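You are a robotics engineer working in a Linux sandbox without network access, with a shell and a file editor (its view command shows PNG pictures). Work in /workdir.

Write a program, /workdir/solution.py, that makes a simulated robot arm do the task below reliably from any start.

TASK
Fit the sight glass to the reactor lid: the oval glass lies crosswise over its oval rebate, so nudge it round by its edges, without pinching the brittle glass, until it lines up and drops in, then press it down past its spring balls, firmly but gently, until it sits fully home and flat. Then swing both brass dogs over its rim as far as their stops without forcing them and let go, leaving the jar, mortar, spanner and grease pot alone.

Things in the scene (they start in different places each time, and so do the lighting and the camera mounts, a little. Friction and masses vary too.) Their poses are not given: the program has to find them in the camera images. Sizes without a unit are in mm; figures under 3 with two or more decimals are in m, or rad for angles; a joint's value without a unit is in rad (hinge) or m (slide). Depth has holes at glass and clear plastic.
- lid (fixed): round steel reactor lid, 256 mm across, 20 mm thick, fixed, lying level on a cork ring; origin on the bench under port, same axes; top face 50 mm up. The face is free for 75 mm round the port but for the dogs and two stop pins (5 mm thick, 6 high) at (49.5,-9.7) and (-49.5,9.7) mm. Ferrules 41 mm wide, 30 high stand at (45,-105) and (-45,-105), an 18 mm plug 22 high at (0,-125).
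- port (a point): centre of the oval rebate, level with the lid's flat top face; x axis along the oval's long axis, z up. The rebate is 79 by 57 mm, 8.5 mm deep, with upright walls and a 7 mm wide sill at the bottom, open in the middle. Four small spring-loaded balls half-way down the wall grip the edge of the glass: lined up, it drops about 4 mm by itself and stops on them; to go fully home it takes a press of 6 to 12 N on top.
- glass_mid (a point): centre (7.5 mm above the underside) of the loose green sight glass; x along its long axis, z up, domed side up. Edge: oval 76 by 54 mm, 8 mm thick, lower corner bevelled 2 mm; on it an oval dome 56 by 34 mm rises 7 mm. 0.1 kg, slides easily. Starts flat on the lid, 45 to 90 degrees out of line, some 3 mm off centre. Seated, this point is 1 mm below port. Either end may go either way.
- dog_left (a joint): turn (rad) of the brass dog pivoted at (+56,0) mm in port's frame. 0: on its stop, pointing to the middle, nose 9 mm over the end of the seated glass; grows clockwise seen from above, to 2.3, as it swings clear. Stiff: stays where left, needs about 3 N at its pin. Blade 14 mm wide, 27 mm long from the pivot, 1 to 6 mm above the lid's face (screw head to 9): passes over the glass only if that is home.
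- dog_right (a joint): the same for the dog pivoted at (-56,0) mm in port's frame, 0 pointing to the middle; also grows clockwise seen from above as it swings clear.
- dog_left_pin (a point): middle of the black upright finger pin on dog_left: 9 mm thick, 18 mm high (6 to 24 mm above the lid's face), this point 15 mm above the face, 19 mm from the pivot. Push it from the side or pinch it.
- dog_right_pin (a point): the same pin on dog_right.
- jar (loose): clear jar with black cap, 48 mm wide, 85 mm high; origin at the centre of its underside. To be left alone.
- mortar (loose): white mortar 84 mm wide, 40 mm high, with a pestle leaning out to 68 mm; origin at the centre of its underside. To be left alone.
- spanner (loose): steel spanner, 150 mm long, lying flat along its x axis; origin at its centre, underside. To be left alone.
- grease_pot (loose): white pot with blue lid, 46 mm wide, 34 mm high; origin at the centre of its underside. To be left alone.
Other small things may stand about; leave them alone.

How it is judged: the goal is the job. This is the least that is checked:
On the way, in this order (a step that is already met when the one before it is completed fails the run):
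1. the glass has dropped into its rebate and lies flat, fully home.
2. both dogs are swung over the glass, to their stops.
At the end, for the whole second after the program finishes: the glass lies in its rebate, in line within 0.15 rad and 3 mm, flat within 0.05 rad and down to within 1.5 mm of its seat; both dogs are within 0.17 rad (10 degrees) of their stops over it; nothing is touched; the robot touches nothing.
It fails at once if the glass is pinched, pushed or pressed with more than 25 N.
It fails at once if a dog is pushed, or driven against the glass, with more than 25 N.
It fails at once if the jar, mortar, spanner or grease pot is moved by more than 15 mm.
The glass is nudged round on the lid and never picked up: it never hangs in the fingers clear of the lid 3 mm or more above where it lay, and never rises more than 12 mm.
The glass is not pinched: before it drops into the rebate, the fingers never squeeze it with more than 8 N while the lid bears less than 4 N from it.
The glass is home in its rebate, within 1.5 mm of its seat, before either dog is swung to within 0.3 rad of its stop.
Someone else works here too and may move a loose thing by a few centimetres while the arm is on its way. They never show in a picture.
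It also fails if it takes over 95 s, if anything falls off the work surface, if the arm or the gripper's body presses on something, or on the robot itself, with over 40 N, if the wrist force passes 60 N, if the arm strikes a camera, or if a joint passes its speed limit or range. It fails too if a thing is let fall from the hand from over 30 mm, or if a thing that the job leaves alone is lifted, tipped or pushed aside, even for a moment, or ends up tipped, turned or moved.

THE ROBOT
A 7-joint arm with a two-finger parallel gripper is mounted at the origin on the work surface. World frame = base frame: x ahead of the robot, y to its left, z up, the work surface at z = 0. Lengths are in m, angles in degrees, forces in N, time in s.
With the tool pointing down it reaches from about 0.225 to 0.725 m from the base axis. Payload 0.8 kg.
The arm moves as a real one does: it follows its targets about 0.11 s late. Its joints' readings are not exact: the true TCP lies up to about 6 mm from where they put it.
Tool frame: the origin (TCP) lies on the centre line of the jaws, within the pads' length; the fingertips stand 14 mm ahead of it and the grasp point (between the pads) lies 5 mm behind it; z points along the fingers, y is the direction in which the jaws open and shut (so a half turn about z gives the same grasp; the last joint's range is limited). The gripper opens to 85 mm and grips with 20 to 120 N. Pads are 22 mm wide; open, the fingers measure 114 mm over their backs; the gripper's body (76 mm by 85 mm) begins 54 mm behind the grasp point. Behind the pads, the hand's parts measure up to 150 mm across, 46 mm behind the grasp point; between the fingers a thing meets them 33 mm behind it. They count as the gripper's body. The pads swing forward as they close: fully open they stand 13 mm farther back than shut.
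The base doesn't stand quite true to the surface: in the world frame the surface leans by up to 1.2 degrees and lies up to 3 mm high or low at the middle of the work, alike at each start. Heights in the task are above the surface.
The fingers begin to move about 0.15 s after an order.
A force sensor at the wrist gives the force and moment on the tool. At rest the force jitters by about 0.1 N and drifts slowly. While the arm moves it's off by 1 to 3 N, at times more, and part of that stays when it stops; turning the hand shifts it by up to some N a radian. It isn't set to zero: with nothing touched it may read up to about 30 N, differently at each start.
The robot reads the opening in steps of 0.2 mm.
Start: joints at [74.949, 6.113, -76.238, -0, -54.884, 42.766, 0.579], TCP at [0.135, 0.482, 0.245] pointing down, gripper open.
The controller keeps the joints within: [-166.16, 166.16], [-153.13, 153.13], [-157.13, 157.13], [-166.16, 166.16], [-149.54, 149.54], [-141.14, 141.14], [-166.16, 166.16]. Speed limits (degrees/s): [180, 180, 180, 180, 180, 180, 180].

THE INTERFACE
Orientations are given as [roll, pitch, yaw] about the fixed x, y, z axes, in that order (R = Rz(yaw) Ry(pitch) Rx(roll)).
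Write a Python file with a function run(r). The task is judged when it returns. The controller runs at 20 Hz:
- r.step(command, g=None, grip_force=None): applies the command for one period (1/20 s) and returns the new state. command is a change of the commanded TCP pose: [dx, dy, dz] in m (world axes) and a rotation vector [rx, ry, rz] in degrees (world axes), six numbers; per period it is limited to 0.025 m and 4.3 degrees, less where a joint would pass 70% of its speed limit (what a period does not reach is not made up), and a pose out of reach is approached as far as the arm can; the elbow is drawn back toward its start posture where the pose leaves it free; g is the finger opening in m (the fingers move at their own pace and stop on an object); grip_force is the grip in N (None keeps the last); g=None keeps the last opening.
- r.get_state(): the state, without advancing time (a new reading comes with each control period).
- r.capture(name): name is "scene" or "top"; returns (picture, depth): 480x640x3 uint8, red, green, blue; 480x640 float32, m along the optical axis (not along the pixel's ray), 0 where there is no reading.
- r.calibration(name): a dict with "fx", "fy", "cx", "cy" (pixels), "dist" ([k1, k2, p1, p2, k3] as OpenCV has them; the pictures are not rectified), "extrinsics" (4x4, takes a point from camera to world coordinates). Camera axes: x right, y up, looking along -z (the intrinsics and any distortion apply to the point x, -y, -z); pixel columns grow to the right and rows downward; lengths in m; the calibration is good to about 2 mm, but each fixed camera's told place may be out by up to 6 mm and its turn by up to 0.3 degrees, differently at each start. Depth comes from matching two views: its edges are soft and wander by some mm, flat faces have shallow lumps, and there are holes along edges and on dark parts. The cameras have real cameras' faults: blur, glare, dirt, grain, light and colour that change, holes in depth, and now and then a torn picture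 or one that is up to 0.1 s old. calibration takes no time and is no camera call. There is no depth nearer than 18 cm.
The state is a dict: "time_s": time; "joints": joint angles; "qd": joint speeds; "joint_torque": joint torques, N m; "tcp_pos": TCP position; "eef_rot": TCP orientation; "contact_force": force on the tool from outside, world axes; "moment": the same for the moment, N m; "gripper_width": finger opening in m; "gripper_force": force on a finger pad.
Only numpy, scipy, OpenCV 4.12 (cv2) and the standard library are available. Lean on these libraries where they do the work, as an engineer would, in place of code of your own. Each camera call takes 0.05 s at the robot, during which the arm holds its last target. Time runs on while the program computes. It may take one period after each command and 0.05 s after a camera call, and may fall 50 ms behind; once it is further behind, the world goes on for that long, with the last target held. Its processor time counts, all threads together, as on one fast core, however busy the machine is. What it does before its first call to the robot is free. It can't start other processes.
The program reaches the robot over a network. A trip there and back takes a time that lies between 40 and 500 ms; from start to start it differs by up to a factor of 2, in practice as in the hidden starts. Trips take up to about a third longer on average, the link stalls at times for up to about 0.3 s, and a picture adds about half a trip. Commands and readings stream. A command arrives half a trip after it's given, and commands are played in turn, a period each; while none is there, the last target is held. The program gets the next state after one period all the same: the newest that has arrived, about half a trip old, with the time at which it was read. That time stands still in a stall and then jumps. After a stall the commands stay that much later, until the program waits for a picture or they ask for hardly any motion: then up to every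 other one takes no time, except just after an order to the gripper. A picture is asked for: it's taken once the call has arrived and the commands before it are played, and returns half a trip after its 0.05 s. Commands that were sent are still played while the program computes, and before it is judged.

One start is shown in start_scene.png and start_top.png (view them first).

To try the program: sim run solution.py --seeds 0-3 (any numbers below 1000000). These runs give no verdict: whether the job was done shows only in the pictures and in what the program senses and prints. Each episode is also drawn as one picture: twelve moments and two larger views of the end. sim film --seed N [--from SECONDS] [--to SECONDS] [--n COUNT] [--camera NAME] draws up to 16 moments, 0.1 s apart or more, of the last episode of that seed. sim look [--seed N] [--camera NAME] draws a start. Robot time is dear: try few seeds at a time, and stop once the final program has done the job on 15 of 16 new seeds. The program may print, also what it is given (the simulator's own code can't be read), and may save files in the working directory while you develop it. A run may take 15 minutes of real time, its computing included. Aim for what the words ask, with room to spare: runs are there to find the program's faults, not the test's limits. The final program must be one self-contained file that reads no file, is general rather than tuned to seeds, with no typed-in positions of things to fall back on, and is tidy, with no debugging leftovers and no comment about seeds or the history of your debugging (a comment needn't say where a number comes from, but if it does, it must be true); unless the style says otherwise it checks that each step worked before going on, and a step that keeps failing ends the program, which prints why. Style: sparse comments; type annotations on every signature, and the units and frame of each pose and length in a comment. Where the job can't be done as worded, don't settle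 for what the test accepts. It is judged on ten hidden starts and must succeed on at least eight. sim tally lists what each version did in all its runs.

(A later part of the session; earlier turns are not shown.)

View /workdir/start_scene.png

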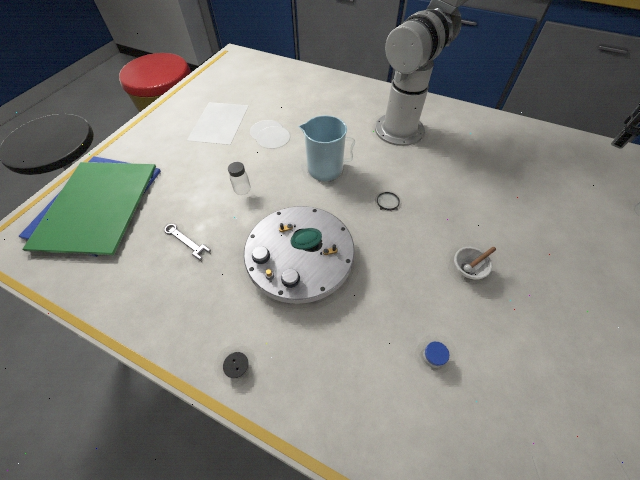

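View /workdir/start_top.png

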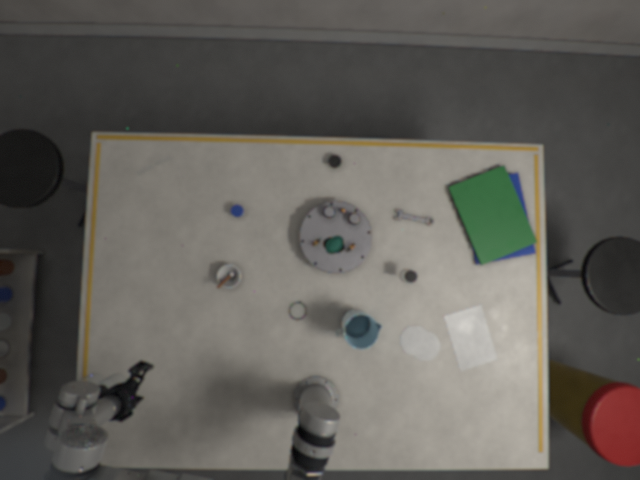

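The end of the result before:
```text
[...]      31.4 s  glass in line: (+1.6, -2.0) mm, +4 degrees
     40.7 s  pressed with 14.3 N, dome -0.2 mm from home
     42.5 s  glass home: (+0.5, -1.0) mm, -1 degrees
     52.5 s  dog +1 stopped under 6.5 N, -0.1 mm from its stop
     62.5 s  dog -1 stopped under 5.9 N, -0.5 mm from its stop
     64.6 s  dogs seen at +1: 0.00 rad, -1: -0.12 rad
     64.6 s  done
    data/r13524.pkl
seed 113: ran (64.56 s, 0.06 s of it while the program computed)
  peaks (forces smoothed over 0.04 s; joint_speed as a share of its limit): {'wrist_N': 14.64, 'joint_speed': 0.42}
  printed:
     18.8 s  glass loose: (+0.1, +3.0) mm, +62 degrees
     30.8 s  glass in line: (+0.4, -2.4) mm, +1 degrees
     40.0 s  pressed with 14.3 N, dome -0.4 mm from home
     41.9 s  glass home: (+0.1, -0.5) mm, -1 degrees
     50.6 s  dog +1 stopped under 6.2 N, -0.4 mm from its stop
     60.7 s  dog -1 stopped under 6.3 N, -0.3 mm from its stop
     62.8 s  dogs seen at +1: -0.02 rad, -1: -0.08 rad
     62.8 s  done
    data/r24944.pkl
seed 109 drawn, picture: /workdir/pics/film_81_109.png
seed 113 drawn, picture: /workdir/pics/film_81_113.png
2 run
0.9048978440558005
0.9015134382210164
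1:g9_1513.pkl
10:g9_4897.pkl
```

```bash
cd /workdir; awk 'length>120{print "long "FNR}' solution.py; sim run solution.py --seeds 300-315 | grep -v -E "felt|drawn|glass in line"; cat > id.py <<'E'
def run(r): print(r.calibration('scene')['extrinsics'][0,3])
E
sim run id.py --seeds 207-212 | grep -E "seed|0\.9"
```

```text
seed 300: ran (66.42 s)
  peaks (forces smoothed over 0.04 s; joint_speed as a share of its limit): {'wrist_N': 15.08, 'joint_speed': 0.45}
  printed:
     19.5 s  glass loose: (+1.9, +1.6) mm, -73 degrees
     40.7 s  pressed with 14.3 N, dome -0.1 mm from home
     42.5 s  glass home: (+1.0, -0.7) mm, -2 degrees
     52.6 s  dog +1 stopped under 6.5 N, -0.1 mm from its stop
     62.6 s  dog -1 stopped under 5.9 N, -0.5 mm from its stop
     64.6 s  dogs seen at +1: 0.04 rad, -1: -0.04 rad
     64.6 s  done
seed 301: ran (64.49 s)
  peaks (forces smoothed over 0.04 s; joint_speed as a share of its limit): {'wrist_N': 14.81, 'joint_speed': 0.43}
  printed:
     18.5 s  glass loose: (+2.0, +1.0) mm, +48 degrees
     39.6 s  pressed with 14.3 N, dome -0.4 mm from home
     41.5 s  glass home: (-0.1, -1.3) mm, -1 degrees
     50.6 s  dog +1 stopped under 7.1 N, -0.4 mm from its stop
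     60.5 s  dog -1 stopped under 6.2 N, +0.2 mm from its stop
     62.6 s  dogs seen at +1: -0.02 rad, -1: -0.02 rad
     62.6 s  done
seed 302: ran (66.58 s)
  peaks (forces smoothed over 0.04 s; joint_speed as a share of its limit): {'wrist_N': 14.53, 'joint_speed': 0.45}
  printed:
     19.4 s  glass loose: (-2.0, -1.6) mm, -71 degrees
     40.8 s  pressed with 14.3 N, dome -0.4 mm from home
     42.6 s  glass home: (+0.4, -1.1) mm, -1 degrees
     52.8 s  dog +1 stopped under 5.8 N, +0.0 mm from its stop
     62.7 s  dog -1 stopped under 5.9 N, -0.5 mm from its stop
     64.7 s  dogs seen at +1: 0.00 rad, -1: -0.10 rad
     64.7 s  done
seed 303: ran (64.72 s)
  peaks (forces smoothed over 0.04 s; joint_speed as a share of its limit): {'wrist_N': 14.79, 'joint_speed': 0.45}
  printed:
     18.8 s  glass loose: (+2.2, -2.8) mm, -59 degrees
     39.3 s  pressed with 14.3 N, dome -0.3 mm from home
     41.2 s  glass home: (+1.0, -1.0) mm, -1 degrees
     51.1 s  dog +1 stopped under 6.0 N, -0.0 mm from its stop
     61.0 s  dog -1 stopped under 5.8 N, -0.5 mm from its stop
     63.0 s  dogs seen at +1: -0.02 rad, -1: 0.02 rad
     63.0 s  done
seed 304: ran (63.95 s)
  peaks (forces smoothed over 0.04 s; joint_speed as a share of its limit): {'wrist_N': 14.5, 'joint_speed': 0.43}
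  printed:
     19.1 s  glass loose: (-1.5, +1.5) mm, +46 degrees
     39.5 s  pressed with 14.2 N, dome -0.2 mm from home
     41.4 s  glass home: (-0.3, -1.3) mm, +1 degrees
     49.9 s  dog +1 stopped under 5.9 N, -0.2 mm from its stop
     60.1 s  dog -1 stopped under 6.4 N, -0.7 mm from its stop
     62.2 s  dogs seen at +1: 0.04 rad, -1: 0.02 rad
     62.2 s  done
seed 305: ran (68.44 s)
  peaks (forces smoothed over 0.04 s; joint_speed as a share of its limit): {'wrist_N': 14.47, 'joint_speed': 0.45}
  printed:
     19.7 s  glass loose: (-3.0, +0.3) mm, -88 degrees
     42.4 s  pressed with 14.2 N, dome -0.3 mm from home
     44.2 s  glass home: (-0.1, -1.2) mm, +0 degrees
     54.3 s  dog +1 stopped under 6.0 N, -0.3 mm from its stop
     64.6 s  dog -1 stopped under 6.0 N, -0.5 mm from its stop
     66.6 s  dogs seen at +1: -0.02 rad, -1: -0.02 rad
     66.6 s  done
seed 306: ran (62.59 s)
  peaks (forces smoothed over 0.04 s; joint_speed as a share of its limit): {'wrist_N': 14.55, 'joint_speed': 0.43}
  printed:
     18.3 s  glass loose: (+3.1, +1.5) mm, +47 degrees
     38.7 s  pressed with 14.2 N, dome -0.4 mm from home
     40.6 s  glass home: (+0.5, -1.1) mm, -0 degrees
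     48.9 s  dog +1 stopped under 5.8 N, -0.3 mm from its stop
     58.8 s  dog -1 stopped under 6.4 N, -0.4 mm from its stop
     60.8 s  dogs seen at +1: -0.02 rad, -1: -0.02 rad
     60.8 s  done
seed 307: ran (63.08 s)
  peaks (forces smoothed over 0.04 s; joint_speed as a share of its limit): {'wrist_N': 14.37, 'joint_speed': 0.43}
  printed:
     18.6 s  glass loose: (-1.7, -2.6) mm, -60 degrees
     39.4 s  pressed with 14.2 N, dome -0.1 mm from home
     41.3 s  glass home: (+0.1, -1.2) mm, -0 degrees
     49.4 s  dog +1 stopped under 6.6 N, -0.4 mm from its stop
     59.3 s  dog -1 stopped under 6.4 N, -0.2 mm from its stop
     61.4 s  dogs seen at +1: 0.00 rad, -1: 0.00 rad
     61.4 s  done
seed 308: ran (65.44 s)
  peaks (forces smoothed over 0.04 s; joint_speed as a share of its limit): {'wrist_N': 14.87, 'joint_speed': 0.45}
  printed:
     18.8 s  glass loose: (-1.1, -2.9) mm, -66 degrees
     39.8 s  pressed with 14.2 N, dome -0.5 mm from home
     41.7 s  glass home: (+0.7, -1.1) mm, -1 degrees
     51.5 s  dog +1 stopped under 5.9 N, -0.1 mm from its stop
     61.5 s  dog -1 stopped under 6.0 N, -0.5 mm from its stop
     63.6 s  dogs seen at +1: 0.04 rad, -1: 0.02 rad
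     63.6 s  done
seed 309: ran (65.52 s)
  peaks (forces smoothed over 0.04 s; joint_speed as a share of its limit): {'wrist_N': 14.39, 'joint_speed': 0.43}
  printed:
     19.1 s  glass loose: (-1.1, +0.8) mm, +69 degrees
     41.2 s  pressed with 14.2 N, dome -0.4 mm from home
     43.1 s  glass home: (+0.4, -0.7) mm, -0 degrees
     51.7 s  dog +1 stopped under 6.0 N, -0.3 mm from its stop
     61.6 s  dog -1 stopped under 6.7 N, -0.4 mm from its stop
     63.7 s  dogs seen at +1: 0.04 rad, -1: -0.06 rad
     63.7 s  done
seed 310: ran (67.68 s)
  peaks (forces smoothed over 0.04 s; joint_speed as a share of its limit): {'wrist_N': 14.9, 'joint_speed': 0.44}
  printed:
     19.4 s  glass loose: (-1.5, -1.7) mm, -74 degrees
     42.2 s  pressed with 14.1 N, dome -0.2 mm from home
     44.1 s  glass home: (-0.1, -1.0) mm, -0 degrees
     53.9 s  dog +1 stopped under 5.8 N, -0.3 mm from its stop
     63.8 s  dog -1 stopped under 6.1 N, -0.3 mm from its stop
     65.9 s  dogs seen at +1: -0.06 rad, -1: -0.08 rad
     65.9 s  done
seed 311: ran (63.18 s)
  peaks (forces smoothed over 0.04 s; joint_speed as a share of its limit): {'wrist_N': 14.91, 'joint_speed': 0.43}
  printed:
     18.4 s  glass loose: (-2.4, +1.2) mm, +52 degrees
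     39.0 s  pressed with 14.2 N, dome -0.4 mm from home
     40.9 s  glass home: (+0.0, -1.2) mm, -1 degrees
     49.6 s  dog +1 stopped under 6.3 N, -0.3 mm from its stop
     59.2 s  dog -1 stopped under 5.8 N, +0.0 mm from its stop
     61.3 s  dogs seen at +1: -0.02 rad, -1: -0.02 rad
     61.3 s  done
seed 312: ran (67.21 s)
  peaks (forces smoothed over 0.04 s; joint_speed as a share of its limit): {'wrist_N': 14.83, 'joint_speed': 0.45}
  printed:
     19.6 s  glass loose: (+0.4, -1.4) mm, -81 degrees
     41.4 s  pressed with 14.3 N, dome -0.1 mm from home
     43.3 s  glass home: (+0.7, -0.6) mm, -2 degrees
     53.6 s  dog +1 stopped under 5.8 N, -0.2 mm from its stop
     63.4 s  dog -1 stopped under 5.9 N, -0.4 mm from its stop
     65.4 s  dogs seen at +1: 0.06 rad, -1: -0.04 rad
     65.4 s  done
seed 313: ran (66.49 s)
  peaks (forces smoothed over 0.04 s; joint_speed as a share of its limit): {'wrist_N': 14.82, 'joint_speed': 0.45}
  printed:
     19.3 s  glass loose: (+0.6, -1.3) mm, -73 degrees
     40.6 s  pressed with 14.2 N, dome -0.2 mm from home
     42.5 s  glass home: (+0.4, -1.1) mm, -2 degrees
     52.7 s  dog +1 stopped under 6.0 N, +0.3 mm from its stop
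     62.7 s  dog -1 stopped under 5.9 N, -0.5 mm from its stop
     64.7 s  dogs seen at +1: 0.00 rad, -1: -0.08 rad
     64.7 s  done
seed 314: ran (64.03 s)
  peaks (forces smoothed over 0.04 s; joint_speed as a share of its limit): {'wrist_N': 14.55, 'joint_speed': 0.43}
  printed:
     19.2 s  glass loose: (-1.9, -1.5) mm, +71 degrees
     40.4 s  pressed with 14.2 N, dome -0.4 mm from home
     42.2 s  glass home: (+0.2, -1.1) mm, -1 degrees
     50.4 s  dog +1 stopped under 6.1 N, +0.0 mm from its stop
     60.2 s  dog -1 stopped under 5.9 N, -0.6 mm from its stop
     62.3 s  dogs seen at +1: 0.00 rad, -1: 0.00 rad
     62.3 s  done
seed 315: ran (66.23 s)
  peaks (forces smoothed over 0.04 s; joint_speed as a share of its limit): {'wrist_N': 14.56, 'joint_speed': 0.44}
  printed:
     18.0 s  glass loose: (+2.4, +0.9) mm, -68 degrees
     41.0 s  pressed with 14.2 N, dome -0.3 mm from home
     42.8 s  glass home: (+0.1, -1.0) mm, +0 degrees
     52.8 s  dog +1 stopped under 6.5 N, -0.3 mm from its stop
     62.4 s  dog -1 stopped under 5.9 N, +0.1 mm from its stop
     64.5 s  dogs seen at +1: -0.02 rad, -1: -0.04 rad
     64.5 s  done
16 run
seed 207: ran (1.3 s)
    0.9195935156630518
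seed 208: ran (1.3 s)
    0.9327337986350218
seed 209: ran (1.3 s)
    0.9048978440558005
seed 210: ran (1.3 s)
    0.9102513185882521
seed 211: ran (1.3 s)
    0.9251288916238107
seed 212: ran (1.3 s)
    0.9236202023664272
```

```bash
cd /workdir; sim run solution.py --seeds 209 | grep -v felt; python3 - <<'E'
import cv2,glob,numpy as np,ast
T=[]
for s in range(300,316):
    im=cv2.imread(glob.glob(f'pics/film_*_{s}.png')[0])[675:,600:]
    f=im.astype(int); m=((f[...,1]-f[...,2]>12)&(f[...,1]-f[...,0]>3)&(f[...,1]-f[...,0]<32)).astype(np.uint8); m[:170]=0;m[290:]=0;m[:,:230]=0;m[:,400:]=0
    m=cv2.morphologyEx(m,cv2.MORPH_OPEN,np.ones((5,5)));n,l,st,c=cv2.connectedComponentsWithStats(m);x,y=c[1+st[1:,4].argmax()].astype(int)
    t=cv2.resize(im[y-40:y+35,x-45:x+45],None,fx=5,fy=5,interpolation=cv2.INTER_CUBIC);cv2.putText(t,str(s),(5,25),0,.8,(0,255,255),2);T.append(t)
cv2.imwrite('a.png',np.vstack([np.hstack(T[i:i+4]) for i in range(0,16,4)]))
src=open('solution.py').read();tr=ast.parse(src)
for n in ast.walk(tr):
    if isinstance(n,ast.FunctionDef) and (n.returns is None or any(a.annotation is None and a.arg!='self' for a in n.args.args)): print('unannotated',n.name)
import re
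for w in set(re.findall(r'\b[A-Z_]{4,}\b',src))|{n.name for n in ast.walk(tr) if isinstance(n,ast.FunctionDef)}:
    if len(re.findall(r'\b'+w+r'\b',src))<2: print('once',w)
E
sim tally | tail -3
```

View /workdir/a.png

```text
seed 209: ran (66.02 s)
  peaks (forces smoothed over 0.04 s; joint_speed as a share of its limit): {'wrist_N': 14.55, 'joint_speed': 0.45}
  printed:
     19.4 s  glass loose: (-2.0, +1.1) mm, -72 degrees
     31.2 s  glass in line: (+1.6, -2.0) mm, +2 degrees
     40.6 s  pressed with 14.4 N, dome -0.1 mm from home
     42.4 s  glass home: (+1.1, -1.0) mm, +1 degrees
     52.5 s  dog +1 stopped under 6.6 N, -0.4 mm from its stop
     62.3 s  dog -1 stopped under 6.1 N, -0.4 mm from its stop
     64.3 s  dogs seen at -1: 0.04 rad
     64.3 s  done
seed 209 drawn, picture: /workdir/pics/film_104_209.png
1 run
once run
once RETR_EXTERNAL
once CHAIN_APPROX_NONE
once INTER_LINEAR
once BORDER_CONSTANT
once INTER_CUBIC
once TM_CCOEFF_NORMED
once MORPH_OPEN
once __str__
version 13, dev.py: 2 runs, on seeds 109,113; peak wrist force 15 N, highest fall 0 mm, largest shift of a thing to be left alone 0 mm
version 14, solution.py as it stands: 17 runs, on seeds 209,300-315; peak wrist force 15 N, highest fall 0 mm, largest shift of a thing to be left alone 0 mm
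version 15, id.py: 6 runs, on seeds 207-212; peak wrist force 0 N, highest fall 0 mm, largest shift of a thing to be left alone 0 mm
```

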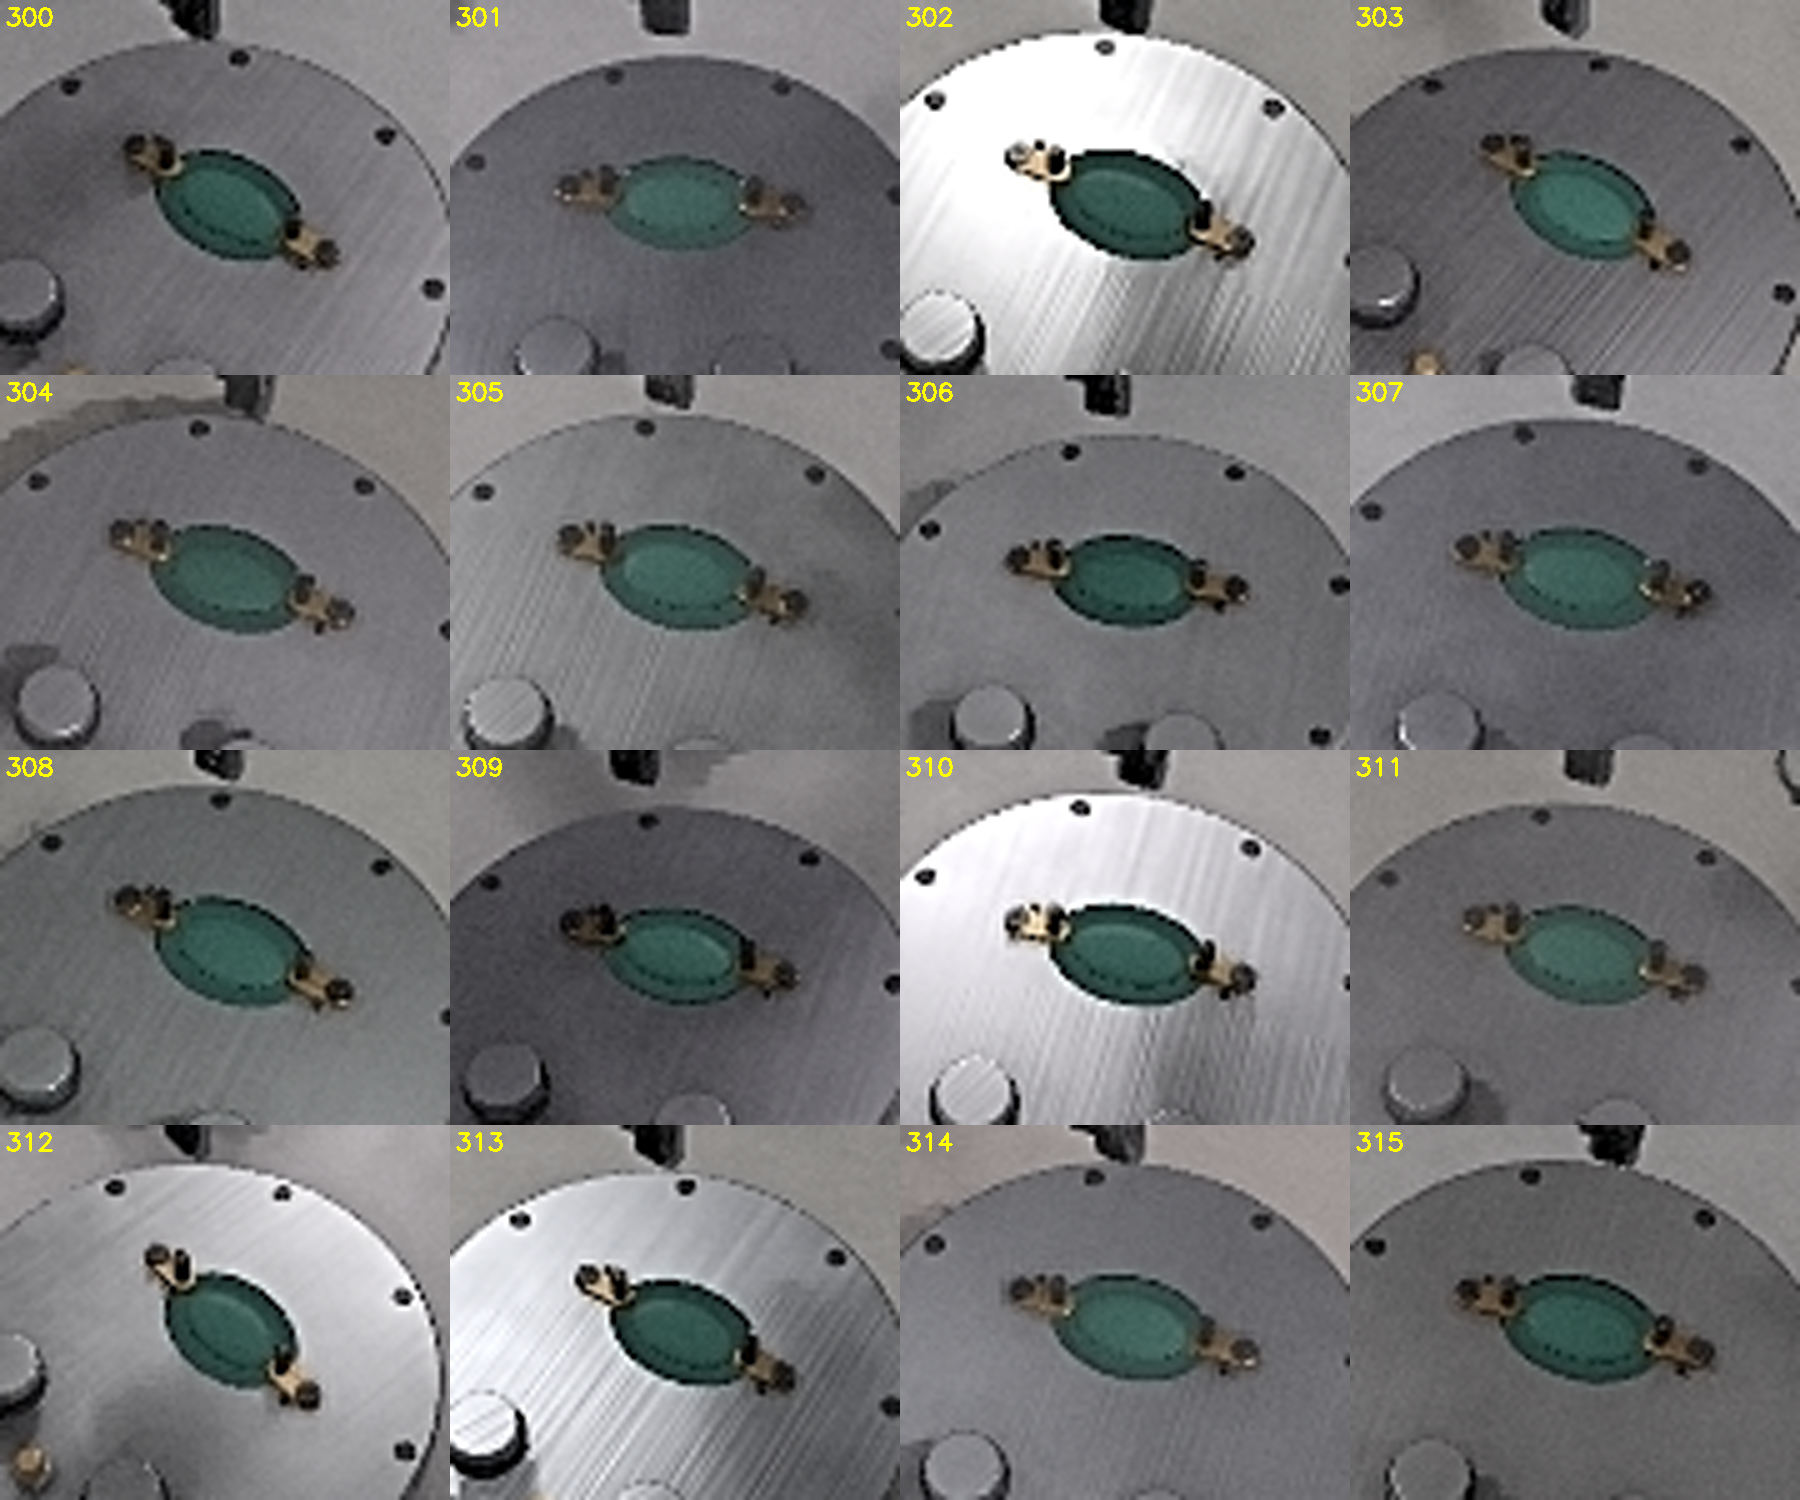

